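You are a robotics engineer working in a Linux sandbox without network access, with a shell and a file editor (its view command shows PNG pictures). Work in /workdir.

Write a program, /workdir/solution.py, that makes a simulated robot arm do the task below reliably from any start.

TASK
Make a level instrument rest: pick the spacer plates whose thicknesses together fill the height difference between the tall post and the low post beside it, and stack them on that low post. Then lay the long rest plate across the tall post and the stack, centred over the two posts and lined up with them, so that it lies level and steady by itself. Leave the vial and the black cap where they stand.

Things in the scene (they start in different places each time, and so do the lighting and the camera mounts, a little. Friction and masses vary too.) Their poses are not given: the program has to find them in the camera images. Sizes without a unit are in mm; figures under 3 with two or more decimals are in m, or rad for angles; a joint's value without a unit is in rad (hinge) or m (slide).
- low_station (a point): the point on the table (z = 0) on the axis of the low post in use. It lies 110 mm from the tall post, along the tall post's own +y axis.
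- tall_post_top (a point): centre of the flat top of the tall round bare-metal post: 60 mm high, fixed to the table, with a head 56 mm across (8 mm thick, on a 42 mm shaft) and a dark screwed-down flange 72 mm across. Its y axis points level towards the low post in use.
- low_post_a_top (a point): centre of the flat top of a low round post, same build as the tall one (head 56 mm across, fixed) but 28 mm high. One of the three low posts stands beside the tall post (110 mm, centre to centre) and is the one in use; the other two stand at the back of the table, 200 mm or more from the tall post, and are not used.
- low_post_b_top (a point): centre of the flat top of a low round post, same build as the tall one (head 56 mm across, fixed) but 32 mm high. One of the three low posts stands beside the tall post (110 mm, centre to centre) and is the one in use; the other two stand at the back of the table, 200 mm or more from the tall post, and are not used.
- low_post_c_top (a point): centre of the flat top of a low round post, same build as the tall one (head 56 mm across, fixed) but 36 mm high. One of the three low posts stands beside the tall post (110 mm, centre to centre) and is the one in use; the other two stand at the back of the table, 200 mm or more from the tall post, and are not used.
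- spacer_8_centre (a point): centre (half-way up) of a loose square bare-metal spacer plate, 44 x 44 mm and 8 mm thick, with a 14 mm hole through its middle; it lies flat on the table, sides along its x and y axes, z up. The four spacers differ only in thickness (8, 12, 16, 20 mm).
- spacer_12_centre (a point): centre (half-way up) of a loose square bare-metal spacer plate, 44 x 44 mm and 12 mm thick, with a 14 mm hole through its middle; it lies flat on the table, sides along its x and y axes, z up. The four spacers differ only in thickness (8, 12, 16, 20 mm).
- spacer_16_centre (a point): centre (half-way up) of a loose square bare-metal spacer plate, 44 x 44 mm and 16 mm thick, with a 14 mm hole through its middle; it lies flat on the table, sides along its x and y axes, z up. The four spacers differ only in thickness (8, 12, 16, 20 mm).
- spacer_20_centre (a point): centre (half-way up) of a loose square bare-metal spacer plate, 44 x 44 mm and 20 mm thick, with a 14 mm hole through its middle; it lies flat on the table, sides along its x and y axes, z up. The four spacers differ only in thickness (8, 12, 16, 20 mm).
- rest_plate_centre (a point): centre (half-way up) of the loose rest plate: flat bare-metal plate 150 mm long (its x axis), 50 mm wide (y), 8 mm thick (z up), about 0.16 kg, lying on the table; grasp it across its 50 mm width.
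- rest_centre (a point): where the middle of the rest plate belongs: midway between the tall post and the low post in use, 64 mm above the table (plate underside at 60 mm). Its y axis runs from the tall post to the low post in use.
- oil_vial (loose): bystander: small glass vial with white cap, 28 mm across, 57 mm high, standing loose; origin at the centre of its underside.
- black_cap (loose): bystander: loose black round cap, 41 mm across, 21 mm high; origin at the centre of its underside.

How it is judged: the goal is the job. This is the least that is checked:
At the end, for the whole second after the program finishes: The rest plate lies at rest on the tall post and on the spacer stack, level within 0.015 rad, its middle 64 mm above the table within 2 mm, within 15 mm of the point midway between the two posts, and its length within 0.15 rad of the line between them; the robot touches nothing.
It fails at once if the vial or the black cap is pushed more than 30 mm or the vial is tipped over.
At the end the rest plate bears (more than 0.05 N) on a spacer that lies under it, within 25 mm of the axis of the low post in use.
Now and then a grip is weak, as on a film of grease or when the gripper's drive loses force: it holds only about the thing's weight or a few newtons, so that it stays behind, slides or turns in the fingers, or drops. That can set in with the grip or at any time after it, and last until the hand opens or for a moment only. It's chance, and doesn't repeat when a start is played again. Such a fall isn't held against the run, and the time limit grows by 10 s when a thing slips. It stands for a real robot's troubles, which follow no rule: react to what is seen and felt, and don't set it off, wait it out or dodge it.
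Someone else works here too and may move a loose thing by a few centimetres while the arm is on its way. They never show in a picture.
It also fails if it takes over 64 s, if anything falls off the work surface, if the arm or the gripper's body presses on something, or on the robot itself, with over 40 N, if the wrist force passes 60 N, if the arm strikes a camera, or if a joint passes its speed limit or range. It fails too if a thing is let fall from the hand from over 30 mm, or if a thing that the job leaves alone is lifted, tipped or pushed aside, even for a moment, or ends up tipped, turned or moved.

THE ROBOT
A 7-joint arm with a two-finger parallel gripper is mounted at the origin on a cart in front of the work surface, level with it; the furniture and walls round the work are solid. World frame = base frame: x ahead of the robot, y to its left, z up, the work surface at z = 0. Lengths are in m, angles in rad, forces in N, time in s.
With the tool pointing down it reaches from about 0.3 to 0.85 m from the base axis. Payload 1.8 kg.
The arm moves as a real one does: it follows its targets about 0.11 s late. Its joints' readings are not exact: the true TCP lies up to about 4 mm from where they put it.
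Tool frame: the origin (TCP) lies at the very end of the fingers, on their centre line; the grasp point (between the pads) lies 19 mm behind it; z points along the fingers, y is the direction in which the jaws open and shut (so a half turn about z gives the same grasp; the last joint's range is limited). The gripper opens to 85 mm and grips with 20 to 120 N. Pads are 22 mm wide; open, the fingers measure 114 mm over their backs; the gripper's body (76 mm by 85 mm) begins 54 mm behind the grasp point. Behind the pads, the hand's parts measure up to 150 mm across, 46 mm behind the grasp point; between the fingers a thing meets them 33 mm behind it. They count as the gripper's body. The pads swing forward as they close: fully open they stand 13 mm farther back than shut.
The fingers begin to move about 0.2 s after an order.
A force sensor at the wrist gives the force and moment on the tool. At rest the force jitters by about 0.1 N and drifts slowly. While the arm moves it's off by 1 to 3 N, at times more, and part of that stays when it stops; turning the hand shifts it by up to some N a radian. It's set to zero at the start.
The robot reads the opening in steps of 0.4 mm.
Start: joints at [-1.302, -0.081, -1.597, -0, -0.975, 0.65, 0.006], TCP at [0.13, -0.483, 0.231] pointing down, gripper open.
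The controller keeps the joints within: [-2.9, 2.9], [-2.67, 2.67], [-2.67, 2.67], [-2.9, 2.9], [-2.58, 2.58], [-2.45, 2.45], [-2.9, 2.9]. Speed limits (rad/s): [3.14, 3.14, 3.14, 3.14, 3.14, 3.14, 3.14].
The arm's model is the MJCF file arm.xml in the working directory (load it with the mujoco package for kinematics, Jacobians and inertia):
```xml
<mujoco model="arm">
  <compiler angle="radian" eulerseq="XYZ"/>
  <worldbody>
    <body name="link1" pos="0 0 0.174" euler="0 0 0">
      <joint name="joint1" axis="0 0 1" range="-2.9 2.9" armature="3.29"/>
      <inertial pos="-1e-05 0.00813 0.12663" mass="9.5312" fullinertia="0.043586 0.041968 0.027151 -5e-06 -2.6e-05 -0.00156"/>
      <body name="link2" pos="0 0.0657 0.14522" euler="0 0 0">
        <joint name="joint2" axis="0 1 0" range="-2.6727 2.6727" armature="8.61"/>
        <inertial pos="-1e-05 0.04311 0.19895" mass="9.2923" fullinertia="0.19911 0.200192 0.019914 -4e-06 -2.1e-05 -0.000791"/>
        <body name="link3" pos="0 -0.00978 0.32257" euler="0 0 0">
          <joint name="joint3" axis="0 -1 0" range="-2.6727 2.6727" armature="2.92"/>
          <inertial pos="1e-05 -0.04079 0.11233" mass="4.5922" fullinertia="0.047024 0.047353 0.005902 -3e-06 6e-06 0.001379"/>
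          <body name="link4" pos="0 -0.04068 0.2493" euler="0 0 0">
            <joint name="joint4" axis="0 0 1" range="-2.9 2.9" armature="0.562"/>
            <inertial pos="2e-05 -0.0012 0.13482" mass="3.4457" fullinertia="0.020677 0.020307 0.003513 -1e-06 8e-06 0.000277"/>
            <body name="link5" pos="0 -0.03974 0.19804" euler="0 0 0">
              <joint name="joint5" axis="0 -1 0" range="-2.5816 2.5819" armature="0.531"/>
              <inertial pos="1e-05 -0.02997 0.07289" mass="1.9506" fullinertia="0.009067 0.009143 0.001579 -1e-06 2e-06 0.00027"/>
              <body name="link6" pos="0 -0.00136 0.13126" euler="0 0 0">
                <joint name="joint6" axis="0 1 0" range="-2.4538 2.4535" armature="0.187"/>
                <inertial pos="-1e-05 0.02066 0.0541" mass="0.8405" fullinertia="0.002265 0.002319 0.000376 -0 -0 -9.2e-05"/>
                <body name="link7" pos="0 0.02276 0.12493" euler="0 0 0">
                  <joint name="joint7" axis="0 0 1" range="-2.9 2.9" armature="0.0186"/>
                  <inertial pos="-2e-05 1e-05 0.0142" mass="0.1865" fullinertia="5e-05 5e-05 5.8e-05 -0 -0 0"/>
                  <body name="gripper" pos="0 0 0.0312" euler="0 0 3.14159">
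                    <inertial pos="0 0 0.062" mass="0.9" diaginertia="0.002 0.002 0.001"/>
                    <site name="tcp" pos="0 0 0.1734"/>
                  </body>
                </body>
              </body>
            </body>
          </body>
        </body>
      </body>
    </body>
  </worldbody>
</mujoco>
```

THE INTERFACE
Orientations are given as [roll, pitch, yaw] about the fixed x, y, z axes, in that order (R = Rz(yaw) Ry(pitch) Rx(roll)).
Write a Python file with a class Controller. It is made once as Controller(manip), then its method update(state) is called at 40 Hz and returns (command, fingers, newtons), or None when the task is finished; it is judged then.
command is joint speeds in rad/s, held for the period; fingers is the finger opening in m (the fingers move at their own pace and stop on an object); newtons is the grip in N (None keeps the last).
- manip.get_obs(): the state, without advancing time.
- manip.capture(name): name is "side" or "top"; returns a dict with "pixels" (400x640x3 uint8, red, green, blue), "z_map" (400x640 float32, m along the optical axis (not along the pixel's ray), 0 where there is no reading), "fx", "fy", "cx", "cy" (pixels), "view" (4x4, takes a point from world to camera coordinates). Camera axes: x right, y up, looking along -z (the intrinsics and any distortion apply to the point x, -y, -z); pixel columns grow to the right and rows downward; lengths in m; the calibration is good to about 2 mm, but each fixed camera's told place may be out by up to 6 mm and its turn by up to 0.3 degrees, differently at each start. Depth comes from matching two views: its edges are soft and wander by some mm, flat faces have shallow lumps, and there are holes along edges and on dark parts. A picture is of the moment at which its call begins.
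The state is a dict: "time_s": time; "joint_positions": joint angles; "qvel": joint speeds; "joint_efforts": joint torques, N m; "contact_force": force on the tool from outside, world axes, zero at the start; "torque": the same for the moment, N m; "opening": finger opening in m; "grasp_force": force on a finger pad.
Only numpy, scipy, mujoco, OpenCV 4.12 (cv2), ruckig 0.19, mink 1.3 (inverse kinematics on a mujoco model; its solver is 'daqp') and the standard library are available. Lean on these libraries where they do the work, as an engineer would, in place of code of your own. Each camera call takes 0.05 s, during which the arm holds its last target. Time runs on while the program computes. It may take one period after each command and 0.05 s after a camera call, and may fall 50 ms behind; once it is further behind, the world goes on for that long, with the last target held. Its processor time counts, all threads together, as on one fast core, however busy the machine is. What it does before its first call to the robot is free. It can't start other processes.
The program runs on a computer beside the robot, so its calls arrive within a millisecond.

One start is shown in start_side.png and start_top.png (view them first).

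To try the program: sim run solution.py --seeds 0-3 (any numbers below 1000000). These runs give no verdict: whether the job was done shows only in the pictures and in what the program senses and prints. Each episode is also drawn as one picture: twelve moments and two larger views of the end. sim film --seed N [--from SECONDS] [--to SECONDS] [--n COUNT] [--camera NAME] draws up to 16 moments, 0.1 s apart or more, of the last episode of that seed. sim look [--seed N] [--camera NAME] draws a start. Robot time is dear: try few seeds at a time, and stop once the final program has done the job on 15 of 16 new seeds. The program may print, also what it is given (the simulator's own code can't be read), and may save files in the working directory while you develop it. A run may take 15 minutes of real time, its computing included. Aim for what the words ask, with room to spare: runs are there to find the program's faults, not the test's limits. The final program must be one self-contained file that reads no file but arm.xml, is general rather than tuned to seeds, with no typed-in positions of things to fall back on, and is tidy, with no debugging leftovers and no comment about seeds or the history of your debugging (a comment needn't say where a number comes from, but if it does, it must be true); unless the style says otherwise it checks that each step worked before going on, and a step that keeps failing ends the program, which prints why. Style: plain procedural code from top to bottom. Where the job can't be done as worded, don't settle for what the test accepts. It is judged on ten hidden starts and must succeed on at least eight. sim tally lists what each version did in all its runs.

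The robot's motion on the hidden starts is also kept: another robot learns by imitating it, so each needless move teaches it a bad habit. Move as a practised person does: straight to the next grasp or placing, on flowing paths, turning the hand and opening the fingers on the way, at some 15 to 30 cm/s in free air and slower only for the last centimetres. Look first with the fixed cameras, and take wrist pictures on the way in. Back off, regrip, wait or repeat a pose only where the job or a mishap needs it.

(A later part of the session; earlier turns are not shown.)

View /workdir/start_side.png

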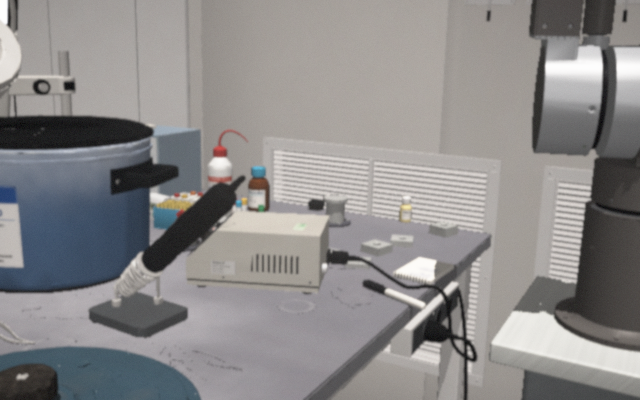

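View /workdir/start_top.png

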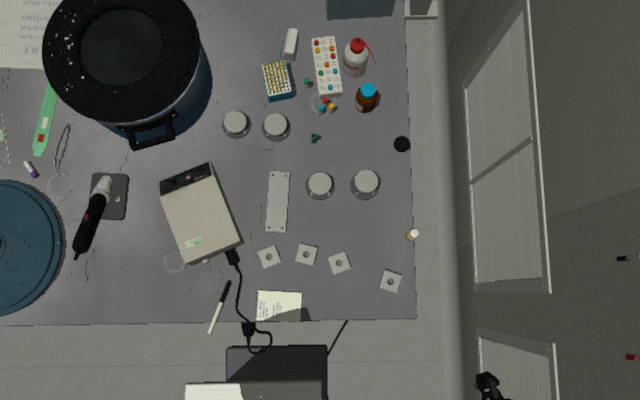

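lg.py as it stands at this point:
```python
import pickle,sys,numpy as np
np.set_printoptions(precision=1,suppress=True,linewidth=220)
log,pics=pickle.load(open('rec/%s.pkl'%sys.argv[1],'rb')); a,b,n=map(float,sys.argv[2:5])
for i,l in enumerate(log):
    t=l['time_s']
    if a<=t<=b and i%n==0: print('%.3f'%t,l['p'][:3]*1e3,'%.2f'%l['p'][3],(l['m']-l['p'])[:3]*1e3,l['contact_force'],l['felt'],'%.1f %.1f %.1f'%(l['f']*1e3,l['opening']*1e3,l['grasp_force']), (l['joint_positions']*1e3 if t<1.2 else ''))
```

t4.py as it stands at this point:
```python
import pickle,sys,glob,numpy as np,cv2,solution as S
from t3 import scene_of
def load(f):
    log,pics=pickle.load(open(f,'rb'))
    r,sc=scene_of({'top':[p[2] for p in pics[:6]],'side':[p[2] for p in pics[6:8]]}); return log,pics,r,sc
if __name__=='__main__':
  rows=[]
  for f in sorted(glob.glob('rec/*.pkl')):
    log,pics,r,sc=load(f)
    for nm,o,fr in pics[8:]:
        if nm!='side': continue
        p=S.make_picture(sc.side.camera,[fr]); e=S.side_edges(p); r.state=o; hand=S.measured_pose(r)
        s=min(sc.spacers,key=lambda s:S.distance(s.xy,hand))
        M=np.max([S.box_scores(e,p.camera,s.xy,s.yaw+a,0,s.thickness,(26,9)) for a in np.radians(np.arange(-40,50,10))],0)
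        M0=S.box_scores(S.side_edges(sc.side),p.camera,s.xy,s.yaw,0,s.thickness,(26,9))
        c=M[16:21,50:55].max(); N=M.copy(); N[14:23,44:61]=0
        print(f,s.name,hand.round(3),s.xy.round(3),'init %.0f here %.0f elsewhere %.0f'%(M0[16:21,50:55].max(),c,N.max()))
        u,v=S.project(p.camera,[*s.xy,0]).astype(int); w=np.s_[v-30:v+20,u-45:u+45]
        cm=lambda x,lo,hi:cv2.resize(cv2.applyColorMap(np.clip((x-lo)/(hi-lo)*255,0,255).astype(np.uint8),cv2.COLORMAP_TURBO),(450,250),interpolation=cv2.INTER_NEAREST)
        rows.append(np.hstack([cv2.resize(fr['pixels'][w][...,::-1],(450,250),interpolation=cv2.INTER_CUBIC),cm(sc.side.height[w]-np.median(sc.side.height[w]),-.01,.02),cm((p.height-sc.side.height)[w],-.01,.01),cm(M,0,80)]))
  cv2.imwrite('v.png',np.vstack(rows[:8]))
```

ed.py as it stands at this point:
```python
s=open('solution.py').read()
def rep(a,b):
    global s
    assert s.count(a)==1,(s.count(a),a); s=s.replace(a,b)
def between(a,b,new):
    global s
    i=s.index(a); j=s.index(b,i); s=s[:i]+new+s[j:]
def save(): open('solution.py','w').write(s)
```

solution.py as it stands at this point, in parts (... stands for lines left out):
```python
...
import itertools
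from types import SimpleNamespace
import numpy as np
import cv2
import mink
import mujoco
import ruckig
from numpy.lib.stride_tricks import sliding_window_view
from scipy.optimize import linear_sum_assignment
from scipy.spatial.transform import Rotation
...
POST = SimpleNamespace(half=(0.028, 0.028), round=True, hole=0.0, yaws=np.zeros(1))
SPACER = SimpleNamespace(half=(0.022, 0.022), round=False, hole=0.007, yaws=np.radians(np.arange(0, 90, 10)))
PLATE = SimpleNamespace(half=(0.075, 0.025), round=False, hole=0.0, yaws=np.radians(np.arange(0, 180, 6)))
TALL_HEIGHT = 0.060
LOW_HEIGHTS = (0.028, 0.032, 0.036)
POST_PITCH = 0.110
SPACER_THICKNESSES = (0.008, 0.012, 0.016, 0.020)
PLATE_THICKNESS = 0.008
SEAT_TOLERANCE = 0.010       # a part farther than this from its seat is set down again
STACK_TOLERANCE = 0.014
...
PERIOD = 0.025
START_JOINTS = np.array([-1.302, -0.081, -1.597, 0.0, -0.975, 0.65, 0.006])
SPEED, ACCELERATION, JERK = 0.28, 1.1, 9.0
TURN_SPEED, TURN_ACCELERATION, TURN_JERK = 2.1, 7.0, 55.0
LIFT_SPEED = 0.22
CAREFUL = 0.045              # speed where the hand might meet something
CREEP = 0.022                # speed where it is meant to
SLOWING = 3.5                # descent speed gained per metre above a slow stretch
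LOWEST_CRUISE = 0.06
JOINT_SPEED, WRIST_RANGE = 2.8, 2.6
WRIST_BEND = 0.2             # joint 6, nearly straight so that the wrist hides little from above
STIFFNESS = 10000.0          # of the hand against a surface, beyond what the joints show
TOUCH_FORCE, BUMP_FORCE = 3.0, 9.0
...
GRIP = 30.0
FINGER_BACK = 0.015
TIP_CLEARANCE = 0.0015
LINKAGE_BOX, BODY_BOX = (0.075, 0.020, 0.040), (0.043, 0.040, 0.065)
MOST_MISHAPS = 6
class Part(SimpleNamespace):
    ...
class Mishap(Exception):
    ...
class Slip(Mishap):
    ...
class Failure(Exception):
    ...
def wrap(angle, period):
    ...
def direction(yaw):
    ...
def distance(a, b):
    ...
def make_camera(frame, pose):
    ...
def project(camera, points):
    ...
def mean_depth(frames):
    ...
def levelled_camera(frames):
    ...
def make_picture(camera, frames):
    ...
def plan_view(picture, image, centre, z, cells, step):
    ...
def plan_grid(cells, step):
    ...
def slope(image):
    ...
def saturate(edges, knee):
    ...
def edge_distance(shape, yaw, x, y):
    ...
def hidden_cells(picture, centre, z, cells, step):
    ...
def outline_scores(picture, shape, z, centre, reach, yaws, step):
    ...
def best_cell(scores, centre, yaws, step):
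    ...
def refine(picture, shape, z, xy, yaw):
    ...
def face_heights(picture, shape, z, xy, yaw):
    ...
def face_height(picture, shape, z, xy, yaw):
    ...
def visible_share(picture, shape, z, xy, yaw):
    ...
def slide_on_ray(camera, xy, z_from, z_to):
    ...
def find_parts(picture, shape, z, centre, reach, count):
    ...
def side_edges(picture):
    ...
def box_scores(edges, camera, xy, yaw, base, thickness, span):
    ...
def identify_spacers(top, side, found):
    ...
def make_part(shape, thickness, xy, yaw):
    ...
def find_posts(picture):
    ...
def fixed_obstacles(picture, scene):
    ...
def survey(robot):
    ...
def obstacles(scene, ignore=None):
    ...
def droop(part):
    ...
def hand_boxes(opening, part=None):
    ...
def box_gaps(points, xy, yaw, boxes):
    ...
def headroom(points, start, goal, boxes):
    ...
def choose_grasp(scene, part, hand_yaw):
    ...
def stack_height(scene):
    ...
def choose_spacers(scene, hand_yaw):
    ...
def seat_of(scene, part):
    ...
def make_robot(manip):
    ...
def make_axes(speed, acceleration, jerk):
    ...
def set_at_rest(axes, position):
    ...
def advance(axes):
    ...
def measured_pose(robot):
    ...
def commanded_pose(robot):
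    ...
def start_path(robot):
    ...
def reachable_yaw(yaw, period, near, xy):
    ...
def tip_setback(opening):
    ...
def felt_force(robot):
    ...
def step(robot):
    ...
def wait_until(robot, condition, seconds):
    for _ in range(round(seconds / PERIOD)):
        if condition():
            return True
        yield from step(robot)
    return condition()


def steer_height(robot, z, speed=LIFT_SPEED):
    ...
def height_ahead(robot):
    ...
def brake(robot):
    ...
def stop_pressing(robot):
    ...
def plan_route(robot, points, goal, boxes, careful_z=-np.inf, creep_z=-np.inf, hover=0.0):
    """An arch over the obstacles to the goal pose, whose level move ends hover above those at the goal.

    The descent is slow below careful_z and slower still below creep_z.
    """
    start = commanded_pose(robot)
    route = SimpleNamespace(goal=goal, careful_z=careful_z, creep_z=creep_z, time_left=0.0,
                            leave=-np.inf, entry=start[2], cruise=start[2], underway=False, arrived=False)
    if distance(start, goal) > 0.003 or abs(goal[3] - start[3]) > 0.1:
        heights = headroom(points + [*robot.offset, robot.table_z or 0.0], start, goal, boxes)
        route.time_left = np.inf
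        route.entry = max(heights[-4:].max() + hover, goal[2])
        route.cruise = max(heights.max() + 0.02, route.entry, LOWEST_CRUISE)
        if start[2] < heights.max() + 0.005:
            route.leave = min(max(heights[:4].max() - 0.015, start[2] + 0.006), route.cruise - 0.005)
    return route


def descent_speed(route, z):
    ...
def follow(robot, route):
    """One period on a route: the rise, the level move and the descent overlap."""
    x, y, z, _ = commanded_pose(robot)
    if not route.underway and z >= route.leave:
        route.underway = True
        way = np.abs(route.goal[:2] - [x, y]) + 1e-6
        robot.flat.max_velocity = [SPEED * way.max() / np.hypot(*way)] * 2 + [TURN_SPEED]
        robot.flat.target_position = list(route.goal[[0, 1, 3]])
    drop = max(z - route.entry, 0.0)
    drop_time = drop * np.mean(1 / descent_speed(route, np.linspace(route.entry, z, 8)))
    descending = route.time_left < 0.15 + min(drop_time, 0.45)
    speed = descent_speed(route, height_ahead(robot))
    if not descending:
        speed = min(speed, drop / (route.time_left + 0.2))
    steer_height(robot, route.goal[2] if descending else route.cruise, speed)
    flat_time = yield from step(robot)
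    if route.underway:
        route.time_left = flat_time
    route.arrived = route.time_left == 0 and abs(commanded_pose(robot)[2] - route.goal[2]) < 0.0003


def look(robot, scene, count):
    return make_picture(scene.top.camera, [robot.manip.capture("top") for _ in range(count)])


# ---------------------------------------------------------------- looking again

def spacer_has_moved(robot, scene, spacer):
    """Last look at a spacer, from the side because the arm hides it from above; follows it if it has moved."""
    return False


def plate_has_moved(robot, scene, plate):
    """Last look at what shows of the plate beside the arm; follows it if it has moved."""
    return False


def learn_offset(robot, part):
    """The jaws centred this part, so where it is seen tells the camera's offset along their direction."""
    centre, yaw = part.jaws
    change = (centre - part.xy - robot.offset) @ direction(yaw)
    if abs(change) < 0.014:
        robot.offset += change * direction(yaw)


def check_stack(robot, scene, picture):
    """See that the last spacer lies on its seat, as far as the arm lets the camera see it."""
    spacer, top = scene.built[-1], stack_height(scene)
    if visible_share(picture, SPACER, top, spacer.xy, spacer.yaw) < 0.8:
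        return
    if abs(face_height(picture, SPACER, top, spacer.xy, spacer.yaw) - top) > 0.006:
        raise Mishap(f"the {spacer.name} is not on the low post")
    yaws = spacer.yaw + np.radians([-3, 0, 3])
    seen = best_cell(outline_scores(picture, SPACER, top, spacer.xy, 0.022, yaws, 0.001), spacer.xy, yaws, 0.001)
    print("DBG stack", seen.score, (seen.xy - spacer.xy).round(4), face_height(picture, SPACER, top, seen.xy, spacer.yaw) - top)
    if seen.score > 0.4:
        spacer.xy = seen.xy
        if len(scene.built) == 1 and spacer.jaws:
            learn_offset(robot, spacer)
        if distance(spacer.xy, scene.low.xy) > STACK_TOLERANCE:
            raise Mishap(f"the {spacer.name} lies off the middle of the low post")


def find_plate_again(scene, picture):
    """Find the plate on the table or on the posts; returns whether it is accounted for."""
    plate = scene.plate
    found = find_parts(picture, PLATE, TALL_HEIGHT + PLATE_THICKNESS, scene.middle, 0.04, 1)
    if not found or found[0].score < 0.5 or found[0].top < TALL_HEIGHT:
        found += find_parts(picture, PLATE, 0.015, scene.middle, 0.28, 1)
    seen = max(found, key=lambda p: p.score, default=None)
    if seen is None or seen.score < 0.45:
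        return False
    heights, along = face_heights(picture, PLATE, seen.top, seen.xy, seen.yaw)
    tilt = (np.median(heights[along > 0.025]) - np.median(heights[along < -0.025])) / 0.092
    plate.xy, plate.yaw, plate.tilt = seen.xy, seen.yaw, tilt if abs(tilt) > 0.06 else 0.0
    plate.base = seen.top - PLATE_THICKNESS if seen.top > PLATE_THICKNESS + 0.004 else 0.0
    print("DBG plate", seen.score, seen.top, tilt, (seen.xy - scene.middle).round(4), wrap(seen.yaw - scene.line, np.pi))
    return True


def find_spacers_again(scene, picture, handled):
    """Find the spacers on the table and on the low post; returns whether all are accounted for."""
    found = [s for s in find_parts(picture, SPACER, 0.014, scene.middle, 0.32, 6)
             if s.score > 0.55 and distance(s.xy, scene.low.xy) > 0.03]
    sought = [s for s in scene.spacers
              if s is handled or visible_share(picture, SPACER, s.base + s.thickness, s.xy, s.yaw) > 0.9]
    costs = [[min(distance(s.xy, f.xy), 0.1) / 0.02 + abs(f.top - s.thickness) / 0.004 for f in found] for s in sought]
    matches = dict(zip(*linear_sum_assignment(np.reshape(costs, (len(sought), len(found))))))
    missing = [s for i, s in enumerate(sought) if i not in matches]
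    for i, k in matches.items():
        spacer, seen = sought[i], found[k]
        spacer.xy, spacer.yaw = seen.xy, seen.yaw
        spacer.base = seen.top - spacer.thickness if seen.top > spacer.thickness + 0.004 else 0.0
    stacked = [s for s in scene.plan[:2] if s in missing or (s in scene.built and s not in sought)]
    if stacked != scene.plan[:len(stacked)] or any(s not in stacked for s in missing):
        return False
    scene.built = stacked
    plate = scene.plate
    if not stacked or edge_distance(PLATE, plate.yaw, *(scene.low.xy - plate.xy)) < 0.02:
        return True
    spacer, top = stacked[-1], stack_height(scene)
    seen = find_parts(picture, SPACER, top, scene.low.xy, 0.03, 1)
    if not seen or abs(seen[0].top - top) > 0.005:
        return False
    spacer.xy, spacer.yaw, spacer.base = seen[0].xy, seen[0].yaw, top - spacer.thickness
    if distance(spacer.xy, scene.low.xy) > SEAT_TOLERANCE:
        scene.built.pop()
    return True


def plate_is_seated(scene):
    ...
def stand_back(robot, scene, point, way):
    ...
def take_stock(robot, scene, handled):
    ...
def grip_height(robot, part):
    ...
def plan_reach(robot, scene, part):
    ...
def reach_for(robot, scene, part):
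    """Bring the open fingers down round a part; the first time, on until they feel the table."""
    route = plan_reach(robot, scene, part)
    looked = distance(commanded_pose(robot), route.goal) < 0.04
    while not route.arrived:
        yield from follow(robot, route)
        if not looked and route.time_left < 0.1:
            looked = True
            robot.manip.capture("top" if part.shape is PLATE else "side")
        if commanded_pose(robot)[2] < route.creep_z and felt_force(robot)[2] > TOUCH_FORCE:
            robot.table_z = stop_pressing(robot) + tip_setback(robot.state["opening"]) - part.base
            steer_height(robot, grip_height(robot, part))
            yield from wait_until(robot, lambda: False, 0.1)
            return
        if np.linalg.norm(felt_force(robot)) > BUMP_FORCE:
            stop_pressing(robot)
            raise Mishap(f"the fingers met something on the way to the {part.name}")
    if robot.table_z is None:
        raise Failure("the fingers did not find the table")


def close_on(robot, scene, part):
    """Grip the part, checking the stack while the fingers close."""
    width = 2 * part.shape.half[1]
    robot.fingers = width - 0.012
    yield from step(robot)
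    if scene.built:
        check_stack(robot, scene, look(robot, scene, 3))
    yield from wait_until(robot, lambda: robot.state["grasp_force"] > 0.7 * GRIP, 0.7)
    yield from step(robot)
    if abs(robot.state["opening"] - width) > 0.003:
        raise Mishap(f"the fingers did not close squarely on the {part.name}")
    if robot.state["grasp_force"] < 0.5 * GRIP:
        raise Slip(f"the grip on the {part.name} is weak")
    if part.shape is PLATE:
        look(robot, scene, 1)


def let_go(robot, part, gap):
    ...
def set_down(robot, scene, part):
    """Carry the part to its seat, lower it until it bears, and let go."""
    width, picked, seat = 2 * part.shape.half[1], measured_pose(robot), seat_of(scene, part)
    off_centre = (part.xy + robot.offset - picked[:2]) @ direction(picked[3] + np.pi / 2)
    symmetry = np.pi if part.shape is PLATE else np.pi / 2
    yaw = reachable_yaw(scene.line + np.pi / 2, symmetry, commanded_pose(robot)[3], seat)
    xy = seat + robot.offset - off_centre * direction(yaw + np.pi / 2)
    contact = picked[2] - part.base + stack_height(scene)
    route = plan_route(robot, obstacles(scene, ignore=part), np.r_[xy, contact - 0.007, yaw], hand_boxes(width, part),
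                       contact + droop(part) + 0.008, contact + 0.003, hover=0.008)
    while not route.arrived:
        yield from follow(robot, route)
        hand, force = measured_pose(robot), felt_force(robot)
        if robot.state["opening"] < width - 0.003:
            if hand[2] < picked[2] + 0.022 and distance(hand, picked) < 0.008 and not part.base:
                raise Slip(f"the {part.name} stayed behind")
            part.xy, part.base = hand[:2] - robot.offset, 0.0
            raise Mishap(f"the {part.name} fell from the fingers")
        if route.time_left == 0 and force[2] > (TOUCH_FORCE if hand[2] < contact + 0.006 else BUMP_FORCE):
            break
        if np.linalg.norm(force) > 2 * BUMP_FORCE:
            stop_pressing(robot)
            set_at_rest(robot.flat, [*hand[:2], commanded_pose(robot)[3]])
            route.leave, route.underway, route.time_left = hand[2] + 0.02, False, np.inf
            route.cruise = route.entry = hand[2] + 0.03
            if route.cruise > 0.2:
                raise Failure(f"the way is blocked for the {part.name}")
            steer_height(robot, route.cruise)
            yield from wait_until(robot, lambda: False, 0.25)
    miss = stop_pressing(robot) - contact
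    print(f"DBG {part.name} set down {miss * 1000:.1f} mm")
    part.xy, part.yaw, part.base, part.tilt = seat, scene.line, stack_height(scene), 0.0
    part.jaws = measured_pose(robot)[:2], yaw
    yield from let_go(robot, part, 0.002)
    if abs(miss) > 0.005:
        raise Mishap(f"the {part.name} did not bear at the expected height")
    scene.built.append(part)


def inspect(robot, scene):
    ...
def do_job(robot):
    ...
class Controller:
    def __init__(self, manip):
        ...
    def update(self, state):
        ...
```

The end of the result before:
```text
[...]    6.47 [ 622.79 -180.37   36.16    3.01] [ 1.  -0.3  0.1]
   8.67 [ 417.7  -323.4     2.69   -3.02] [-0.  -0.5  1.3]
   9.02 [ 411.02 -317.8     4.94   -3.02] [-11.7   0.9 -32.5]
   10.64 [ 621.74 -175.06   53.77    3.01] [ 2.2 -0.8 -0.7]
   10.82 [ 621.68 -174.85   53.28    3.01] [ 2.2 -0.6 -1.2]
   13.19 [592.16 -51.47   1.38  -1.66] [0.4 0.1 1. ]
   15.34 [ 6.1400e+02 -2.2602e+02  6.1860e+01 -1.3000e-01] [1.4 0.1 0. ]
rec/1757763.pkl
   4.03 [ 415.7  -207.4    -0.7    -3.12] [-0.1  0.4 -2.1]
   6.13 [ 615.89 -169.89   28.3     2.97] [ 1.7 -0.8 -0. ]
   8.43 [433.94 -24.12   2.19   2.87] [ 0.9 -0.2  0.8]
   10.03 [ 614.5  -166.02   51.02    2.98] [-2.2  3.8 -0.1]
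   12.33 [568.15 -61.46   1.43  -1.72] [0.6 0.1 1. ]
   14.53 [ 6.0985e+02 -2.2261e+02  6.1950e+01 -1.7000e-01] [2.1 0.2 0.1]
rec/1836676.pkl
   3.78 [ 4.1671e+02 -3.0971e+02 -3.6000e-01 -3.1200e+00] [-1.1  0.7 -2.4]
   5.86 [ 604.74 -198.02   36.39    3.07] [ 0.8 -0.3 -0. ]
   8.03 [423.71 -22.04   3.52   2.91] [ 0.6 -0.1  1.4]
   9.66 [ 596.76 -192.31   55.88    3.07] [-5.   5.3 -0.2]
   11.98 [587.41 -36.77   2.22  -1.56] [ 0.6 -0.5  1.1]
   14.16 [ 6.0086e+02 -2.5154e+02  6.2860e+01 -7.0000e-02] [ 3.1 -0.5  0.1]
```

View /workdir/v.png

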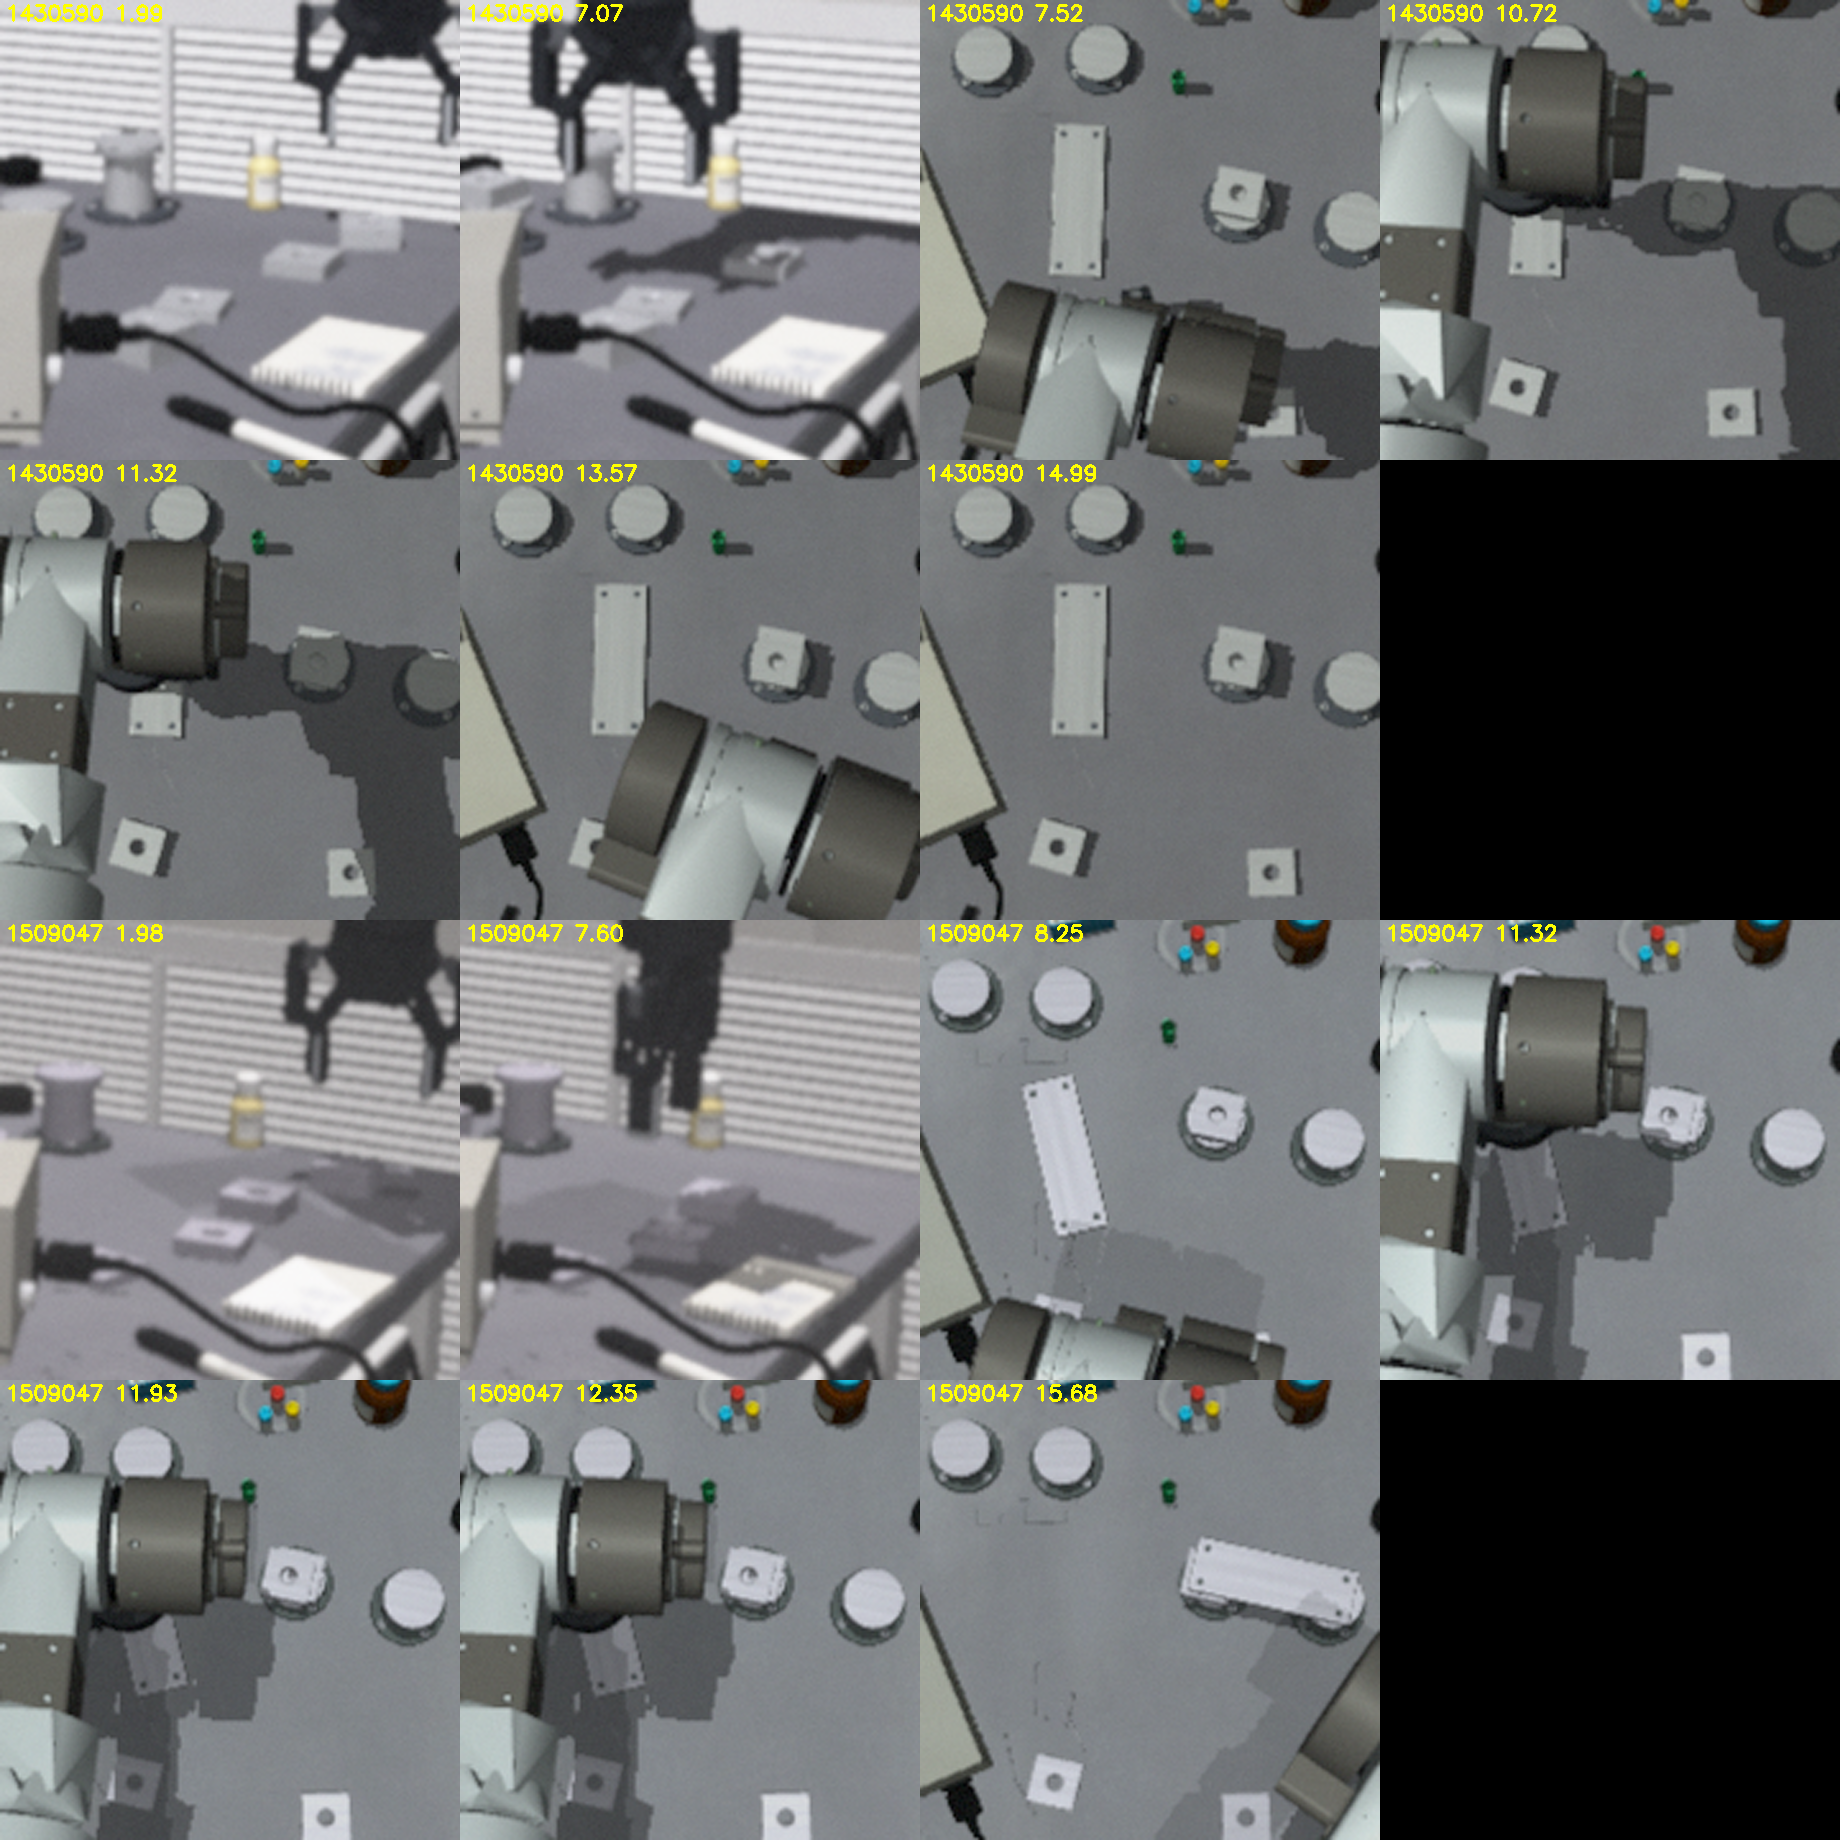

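```bash
cd /workdir; python lg.py 1836676 8.85 9.7 1; cat > t6.py <<'E'
from t4 import *
def groups(pics):
    g=[]
    for nm,o,fr in pics[8:]:
        if nm!='top': continue
        if g and o['time_s']-g[-1][0]<.06: g[-1][0]=o['time_s']; g[-1][1].append(fr)
        else: g.append([o['time_s'],[fr],o])
    return g
if __name__=='__main__':
    log,pics,r,sc=load('rec/1430590.pkl')
    p=S.make_picture(sc.top.camera,groups(pics)[-1][1])
    for s in S.find_parts(p,S.SPACER,.014,sc.middle,.32,6): print(s)
    print(sc.low, S.find_parts(p,S.SPACER,.06,sc.low.xy,.03,1))
    for f in sorted(glob.glob('rec/*.pkl')):
        log,pics,r,sc=load(f); print(f)
        for t,fs,o in groups(pics)[1:4]:
            p=S.make_picture(sc.top.camera,fs); pl=sc.plate; r.state=o; h=S.measured_pose(r)
            M=S.outline_scores(p,S.PLATE,.008,pl.xy,.02,[pl.yaw],.001); b=S.best_cell(M,pl.xy,[pl.yaw],.001)
            x,y=S.plan_grid(20,.001); M[0][np.hypot(x+pl.xy[0]-b.xy[0],y+pl.xy[1]-b.xy[1])<.006]=0
            print('  %.1f vis %.2f score %.2f second %.2f'%(t,S.visible_share(p,S.PLATE,.008,pl.xy,pl.yaw),b.score,M.max()),((b.xy-pl.xy)*1e3).round(1),'hand-plate',((h[:2]-b.xy)*1e3).round(1))
E
python t6.py
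```

```text
8.858 [ 517.5 -114.7   74.7] -3.29 [-27.5  29.   -2.9] [-0.1 -0.2 -0.2] [-0.2 -0.3 -0.7] 32.0 42.7 30.5 
8.883 [ 522.5 -119.6   74.7] -3.29 [-27.9  29.1  -3.3] [-0.4  0.2 -0.5] [-0.4  0.1 -0.8] 32.0 42.7 30.5 
8.908 [ 527.5 -124.5   74.7] -3.28 [-28.2  29.2  -3.6] [-0.4 -0.1 -0.6] [-0.4 -0.2 -0.9] 32.0 42.7 30.5 
8.933 [ 532.5 -129.4   74.7] -3.28 [-28.4  29.3  -3.8] [-0.6  0.1 -1. ] [-0.5  0.  -1.2] 32.0 42.7 30.5 
8.958 [ 537.5 -134.3   74.7] -3.28 [-28.5  29.4  -4. ] [-0.1  0.3 -0.9] [-0.   0.2 -0.9] 32.0 42.7 30.5 
8.983 [ 542.5 -139.2   74.7] -3.27 [-28.5  29.4  -4.1] [ 0.4  0.3 -0.3] [ 0.4  0.1 -0.3] 32.0 42.7 30.5 
9.008 [ 547.5 -144.1   74.7] -3.27 [-28.5  29.4  -4.3] [0.6 0.6 0.3] [0.5 0.4 0.3] 32.0 42.7 30.5 
9.033 [ 552.5 -148.9   74.7] -3.27 [-28.5  29.5  -4.3] [ 0.6 -0.1  0. ] [ 0.5 -0.2 -0. ] 32.0 42.7 30.5 
9.058 [ 557.5 -153.8   74.7] -3.26 [-28.5  29.6  -4.4] [ 0.8 -0.4 -0.2] [ 0.6 -0.5 -0.2] 32.0 42.7 30.5 
9.083 [ 562.5 -158.7   74.7] -3.26 [-28.4  29.6  -4.5] [ 0.6  0.3 -0.5] [ 0.4  0.2 -0.4] 32.0 42.7 30.5 
9.108 [ 567.5 -163.6   74.5] -3.26 [-28.4  29.7  -4.4] [-0.3  0.3 -0.9] [-0.4  0.2 -0.8] 32.0 42.7 30.5 
9.133 [ 572.4 -168.5   74.1] -3.25 [-28.4  29.7  -4.1] [-0.1 -0.2 -0.2] [-0.2 -0.3 -0. ] 32.0 42.7 30.5 
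9.158 [ 577.4 -173.4   73.2] -3.25 [-28.4  29.7  -3.4] [-0. -0. -0.] [-0.2 -0.1  0.1] 32.0 42.7 30.5 
9.183 [ 582.2 -178.1   71.9] -3.25 [-28.2  29.6  -2.2] [ 0.4 -0.6  0. ] [ 0.2 -0.7  0.1] 32.0 42.7 30.5 
9.208 [ 586.7 -182.5   70.4] -3.24 [-27.6  29.2  -0.9] [ 0.2 -1.  -0. ] [ 0.1 -0.9  0.1] 32.0 42.7 30.5 
9.233 [ 590.7 -186.5   68.8] -3.24 [-26.5  28.3   0.5] [ 0.  -1.2 -0.2] [-0.1 -1.  -0.1] 32.0 42.7 30.5 
9.258 [ 594.1 -189.9   67.1] -3.23 [-24.7  26.8   1.7] [ 0.2 -0.5 -0.7] [ 0.  -0.3 -0.5] 32.0 42.7 30.5 
9.283 [ 596.9 -192.7   65.7] -3.23 [-22.2  24.7   2.5] [ 0.4 -0.2 -0.4] [ 0.2  0.  -0.2] 32.0 42.7 30.5 
9.308 [ 598.9 -194.8   64.5] -3.23 [-19.2  22.    2.6] [ 1.8 -0.4  0.7] [ 1.5 -0.1  0.8] 32.0 42.7 30.5 
9.333 [ 600.3 -196.2   63.6] -3.22 [-16.   18.8   1.9] [ 2.1 -1.  -0.2] [ 1.7 -0.6 -0.1] 32.0 42.7 30.5 
9.358 [ 601.2 -197.    62.9] -3.22 [-12.9  15.5   0.8] [ 2.3 -1.  -0.6] [ 1.6 -0.7 -0.4] 32.0 42.7 30.5 
9.383 [ 601.6 -197.4   62.2] -3.22 [-10.1  12.4  -0.6] [ 2.2 -1.5 -1.1] [ 1.4 -1.  -0.9] 32.0 42.7 30.5 
9.408 [ 601.8 -197.6   61.6] -3.22 [-7.9  9.6 -2.1] [ 2.1 -1.1 -1. ] [ 1.2 -0.5 -0.7] 32.0 42.7 30.5 
9.433 [ 601.8 -197.6   61. ] -3.22 [-6.3  7.5 -3.5] [ 1.6 -1.1 -1.4] [ 0.7 -0.5 -1. ] 32.0 42.7 30.5 
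9.458 [ 601.8 -197.6   56.1] -3.22 [-5.8  6.4  0. ] [-1.2  1.2 21.9] [-2.   1.7 22.2] 74.0 42.7 33.3 
9.483 [ 601.8 -197.6   56.1] -3.22 [-5.6  6.  -0. ] [-3.1  5.2  6. ] [-3.7  5.5  6.1] 74.0 42.7 32.6 
9.508 [ 601.8 -197.6   56.1] -3.22 [-5.   5.3 -0. ] [-3.   1.   7.6] [-3.5  1.2  7.5] 74.0 42.7 32.7 
9.533 [ 601.8 -197.6   56.1] -3.22 [-5.   5.3 -0.1] [-4.7  1.7 19.4] [-5.1  1.8 19.2] 74.0 42.7 33.8 
9.558 [ 601.8 -197.6   56.1] -3.22 [-5.   5.3 -0.2] [-4.2  2.2 20.7] [-4.5  2.1 20.4] 74.0 42.7 34.0 
9.583 [ 601.8 -197.6   56.1] -3.22 [-5.   5.3 -0.2] [-4.4  3.  21.5] [-4.5  2.7 21.1] 74.0 42.7 34.1 
9.608 [ 601.8 -197.6   56.1] -3.22 [-5.   5.3 -0.2] [-5.1  2.9 23.5] [-5.1  2.4 22.9] 74.0 42.7 34.3 
9.633 [ 601.8 -197.6   56.1] -3.22 [-5.   5.3 -0.2] [-5.5  2.5 22.1] [-5.3  1.9 21.3] 74.0 42.7 34.2 
9.658 [ 601.8 -197.6   56.1] -3.22 [-5.   5.3 -0.2] [-5.7  2.4 22.2] [-5.3  1.7 21.3] 74.0 42.7 34.2 
9.683 [ 601.8 -197.6   56.1] -3.22 [-4.2  5.  -0.8] [-3.   0.9  1.7] [-2.5  0.2  0.7] 74.0 45.0 0.0 
namespace(xy=array([ 0.41158709, -0.23072436]), yaw=0.0, score=0.9534114599227905, top=0.01167583093047142)
namespace(xy=array([ 0.44046245, -0.02873047]), yaw=1.2479104151759455, score=0.9617732167243958, top=0.015231897123157978)
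namespace(xy=array([ 0.60871351, -0.20235123]), yaw=1.3700834628155487, score=0.6629054546356201, top=0.05764681100845337)
namespace(xy=array([ 0.86009722, -0.07666697]), yaw=0.2007128639793479, score=0.6050592660903931, top=0.04579513520002365)
namespace(xy=array([ 0.7602146 , -0.07359421]), yaw=1.3962634015954636, score=0.46502405405044556, top=0.028812069445848465)
namespace(xy=array([0.76003886, 0.03854354]), yaw=0.2007128639793479, score=0.4587070941925049, top=0.033112600445747375)
namespace(xy=array([ 0.61073519, -0.20713348]), yaw=0.0, score=0.9637511968612671, top=0.03580760955810547) [namespace(xy=array([ 0.61013087, -0.20320032]), yaw=1.3700834628155487, score=0.6618509292602539, top=0.05776999145746231)]
rec/1430590.pkl
  10.7 vis 0.48 score 0.39 second 0.28 [16. -9.] hand-plate [-16.8  -4.1]
  11.4 vis 0.42 score 0.32 second 0.22 [16. -9.] hand-plate [-19.2   9.1]
  13.7 vis 0.91 score 0.82 second 0.60 [ 16. -10.] hand-plate [-176.2 -136.3]
rec/1509047.pkl
  11.3 vis 0.52 score 0.46 second 0.36 [0. 0.] hand-plate [  9.7 -14.2]
  12.0 vis 0.41 score 0.37 second 0.28 [0. 0.] hand-plate [ 2.4 -0.9]
  12.3 vis 0.40 score 0.37 second 0.28 [0. 3.] hand-plate [ 1.7 -3.3]
rec/1523464.pkl
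  12.1 vis 0.48 score 0.45 second 0.35 [ 0. -1.] hand-plate [ 3.4 -8.9]
  12.9 vis 0.40 score 0.37 second 0.26 [ 0. -1.] hand-plate [-1.2  1.8]
  13.2 vis 0.39 score 0.37 second 0.25 [0. 1.] hand-plate [-2.4 -0.9]
rec/1757763.pkl
  11.4 vis 0.25 score 0.24 second 0.20 [1. 0.] hand-plate [ 10.7 -12.7]
  12.1 vis 0.24 score 0.21 second 0.14 [ 0. -1.] hand-plate [ 4.5 -0.8]
  12.4 vis 0.25 score 0.22 second 0.15 [ 0. -1.] hand-plate [3.4 0.8]
rec/1836676.pkl
  11.0 vis 0.41 score 0.37 second 0.26 [ 1. -1.] hand-plate [  2.6 -13. ]
  11.7 vis 0.34 score 0.35 second 0.25 [0. 0.] hand-plate [-0.4 -0.9]
  12.1 vis 0.33 score 0.35 second 0.24 [0. 4.] hand-plate [-0.8 -4. ]
```

```bash
cd /workdir; python - <<'E'
from ed import *
between("def spacer_has_moved","def learn_offset",'''def height_evidence(picture, part, xy, yaw):
    """Positive if the visible heights speak for the part being at the given pose rather than where it was."""
    cells, top = 45, part.base + part.thickness
    x, y = plan_grid(cells, 0.003)
    heights = plan_view(picture, picture.height, part.xy, top, cells, 0.003)
    raised = np.clip((heights - part.base) / part.thickness, 0, 1) - 0.5
    old = edge_distance(part.shape, part.yaw, x, y) < 0
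    new = edge_distance(part.shape, yaw, x + part.xy[0] - xy[0], y + part.xy[1] - xy[1]) < 0
    return (raised * (new.astype(int) - old))[~hidden_cells(picture, part.xy, top, cells, 0.003)].sum()


def follow_part(scene, picture, part):
    """Update a part's pose if what shows of it beside the arm has moved; returns whether it has."""
    top, step = part.base + part.thickness, 0.003
    yaws = part.yaw + part.shape.yaws[1] * np.arange(-4, 5)
    scores = outline_scores(picture, part.shape, top, part.xy, 0.045, yaws, step)
    middle = scores.shape[1] // 2
    x, y = plan_grid(middle, step)
    for other in scene.spacers:
        if other is not part:
            scores[:, np.hypot(part.xy[0] + x - other.xy[0], part.xy[1] + y - other.xy[1]) < 0.035] = -1
    seen = best_cell(scores, part.xy, yaws, step)
    unmoved = scores[3:6, middle - 1:middle + 2, middle - 1:middle + 2].max()
    if seen.score < max(unmoved + 0.04, 0.15 if part.shape is PLATE else 0.5):
        return False
    seen = refine(picture, part.shape, top, seen.xy, seen.yaw)
    if (seen.score < 0.65 * visible_share(picture, part.shape, top, seen.xy, seen.yaw)
            or height_evidence(picture, part, seen.xy, seen.yaw) < 5):
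        return False
    print(f"The {part.name} has been moved by {distance(part.xy, seen.xy) * 1000:.0f} mm.")
    part.xy, part.yaw = seen.xy, seen.yaw
    return True


def follow_parts(scene, picture, handled=None):
    """Keep track of the parts that lie on the table; returns whether any has moved."""
    return any([follow_part(scene, picture, part) for part in scene.spacers + [scene.plate]
                if part is not handled and not part.base])


''')
rep('''def learn_offset(robot, part):
    """The jaws centred this part, so where it is seen tells the camera's offset along their direction."""
    centre, yaw = part.jaws
    change = (centre - part.xy - robot.offset) @ direction(yaw)
''','''def learn_offset(robot, jaws, seen_xy):
    """Where a part is seen that the jaws have centred tells the camera's offset along their direction."""
    yaw = jaws[3]
    change = (jaws[:2] - seen_xy - robot.offset) @ direction(yaw)
''')
rep("""        if len(scene.built) == 1 and spacer.jaws:
            learn_offset(robot, spacer)
""","""        if len(scene.built) == 1 and spacer.jaws is not None:
            learn_offset(robot, spacer.jaws, spacer.xy)
""")
rep("part.jaws = measured_pose(robot)[:2], yaw","part.jaws = measured_pose(robot)")
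rep("def find_plate_again",'''def check_plate_in_hand(robot, scene):
    """See where the gripped plate lies, from the end that shows beside the hand."""
    plate, hand, picture = scene.plate, measured_pose(robot), look(robot, scene, 1)
    top, yaws = plate.base + plate.thickness, [hand[3] + np.pi / 2]
    seen = best_cell(outline_scores(picture, PLATE, top, plate.xy, 0.012, yaws, 0.001), plate.xy, yaws, 0.001)
    print("DBG inhand", seen.score, visible_share(picture, PLATE, top, seen.xy, seen.yaw), (seen.xy - plate.xy).round(4))
    if seen.score > max(0.15, 0.7 * visible_share(picture, PLATE, top, seen.xy, seen.yaw)):
        plate.xy = seen.xy
        learn_offset(robot, hand, plate.xy)


def find_plate_again''')
rep("""             if s.score > 0.55 and distance(s.xy, scene.low.xy) > 0.03]
""","""             if s.score > 0.55 and distance(s.xy, scene.low.xy) > 0.03
             and s.top > scene.fixed[np.hypot(*(scene.fixed[:, :2] - s.xy).T) < 0.012, 2].max(initial=0.0)]
""")
rep("hover=0.008","hover=0.018")
rep("heights.max() + 0.02, route.entry","heights.max() + 0.025, route.entry")
between("    looked = distance(commanded","        if commanded_pose(robot)[2] < route.creep_z",'''    looked = distance(commanded_pose(robot), route.goal) < 0.04
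    side_looked = looked
    while not route.arrived:
        yield from follow(robot, route)
        if not looked and route.time_left < (0.1 if part.shape is PLATE else 0.7 if not scene.built else -1):
            looked = True
            if follow_parts(scene, look(robot, scene, 1)):
                route = plan_reach(robot, scene, part)
        if not side_looked and route.time_left < 0.1 and part.shape is SPACER:
            side_looked = True
            robot.manip.capture("side")
''')
between("    if scene.built:\n        check_stack","    yield from step(robot)\n    if abs(robot","""    picture = look(robot, scene, 2)
    follow_parts(scene, picture, part)
    if scene.built:
        check_stack(robot, scene, picture)
    yield from wait_until(robot, lambda: robot.state["grasp_force"] > 0.7 * GRIP or riding_up(robot, width), 0.7)
    if riding_up(robot, width):
        set_at_rest(robot.lift, [measured_pose(robot)[2] + 0.008])
        raise Mishap(f"a fingertip came down on something beside the {part.name}")
""")
rep("        look(robot, scene, 1)\n","        check_plate_in_hand(robot, scene)\n")
rep("def close_on",'''def riding_up(robot, width):
    """Whether the closing fingers, which swing forward, press down on something."""
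    return robot.state["opening"] > width + 0.004 and felt_force(robot)[2] > BUMP_FORCE


def close_on''')
rep('''    part.jaws = measured_pose(robot)
''','''    part.jaws = measured_pose(robot)
    robot.fingers = width + 0.03
    yield from step(robot)
    follow_parts(scene, look(robot, scene, 1), part)
''')
save()
E
cat > t7.py <<'E'
from t6 import *
import time,copy
rng=np.random.default_rng(0); n=ok=wrong=0; T=[]
for f in sorted(glob.glob('rec/*.pkl')):
    log,pics,r,sc=load(f); print(f); plan=S.choose_spacers(sc,-3.)
    for t,fs,o in groups(pics):
        if t>14.5: break
        t0=time.time(); p=S.make_picture(sc.top.camera,fs); S.follow_parts(sc,p); T.append(time.time()-t0)
        import io,contextlib
        res=[]
        for k in range(12):
            pl=copy.copy(sc.plate); pl.xy=pl.xy+rng.uniform(.015,.04)*S.direction(rng.uniform(0,7)); pl.yaw+=rng.uniform(-.2,.2)
            with contextlib.redirect_stdout(io.StringIO()): m=S.follow_part(sc,p,pl)
            res.append('%.0f'%(1e3*S.distance(pl.xy,sc.plate.xy)) if m else '-')
        print('  %.1f vis %.2f'%(t,S.visible_share(p,S.PLATE,.008,sc.plate.xy,sc.plate.yaw)),' '.join(res))
print(np.mean(T),np.max(T))
E
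python t7.py
```

```text
rec/1430590.pkl
The rest plate has been moved by 18 mm.
  7.6 vis 0.99 1 1 1 0 1 1 1 1 1 1 1 1
  10.7 vis 0.40 1 1 1 1 1 1 1 1 1 1 0 1
  11.4 vis 0.34 2 2 2 2 2 1 1 2 1 2 2 2
  13.7 vis 0.90 2 1 2 1 1 1 1 1 1 1 2 1
rec/1509047.pkl
  8.3 vis 1.00 0 1 1 1 1 1 0 1 1 0 0 1
  11.3 vis 0.52 0 1 0 0 0 0 0 0 0 0 0 0
  12.0 vis 0.41 1 1 1 1 0 1 1 0 1 1 1 0
  12.3 vis 0.40 4 3 3 4 4 4 3 4 4 4 4 4
rec/1523464.pkl
  8.4 vis 1.00 1 1 1 1 1 1 1 1 1 1 1 1
  12.1 vis 0.48 1 0 0 - 0 - 0 1 - 0 1 1
  12.9 vis 0.40 1 1 1 1 1 0 1 1 1 0 0 0
  13.2 vis 0.39 1 2 1 1 1 1 1 1 1 1 1 1
rec/1757763.pkl
  8.2 vis 0.80 1 1 1 1 0 0 0 0 1 0 1 0
  11.4 vis 0.25 1 - - - - - - - - - 1 -
  12.1 vis 0.24 - 1 - - 2 - 1 - - 2 - -
  12.4 vis 0.25 - - - - - 0 - - 1 1 0 -
rec/1836676.pkl
  7.8 vis 1.00 0 0 0 0 0 1 1 0 1 0 1 0
  11.0 vis 0.41 1 2 2 2 1 1 2 2 1 1 2 2
  11.7 vis 0.34 1 0 1 0 1 1 1 1 1 1 1 1
  12.1 vis 0.33 - 4 4 4 4 4 5 4 4 4 4 4
0.034126102924346924 0.05656862258911133
```

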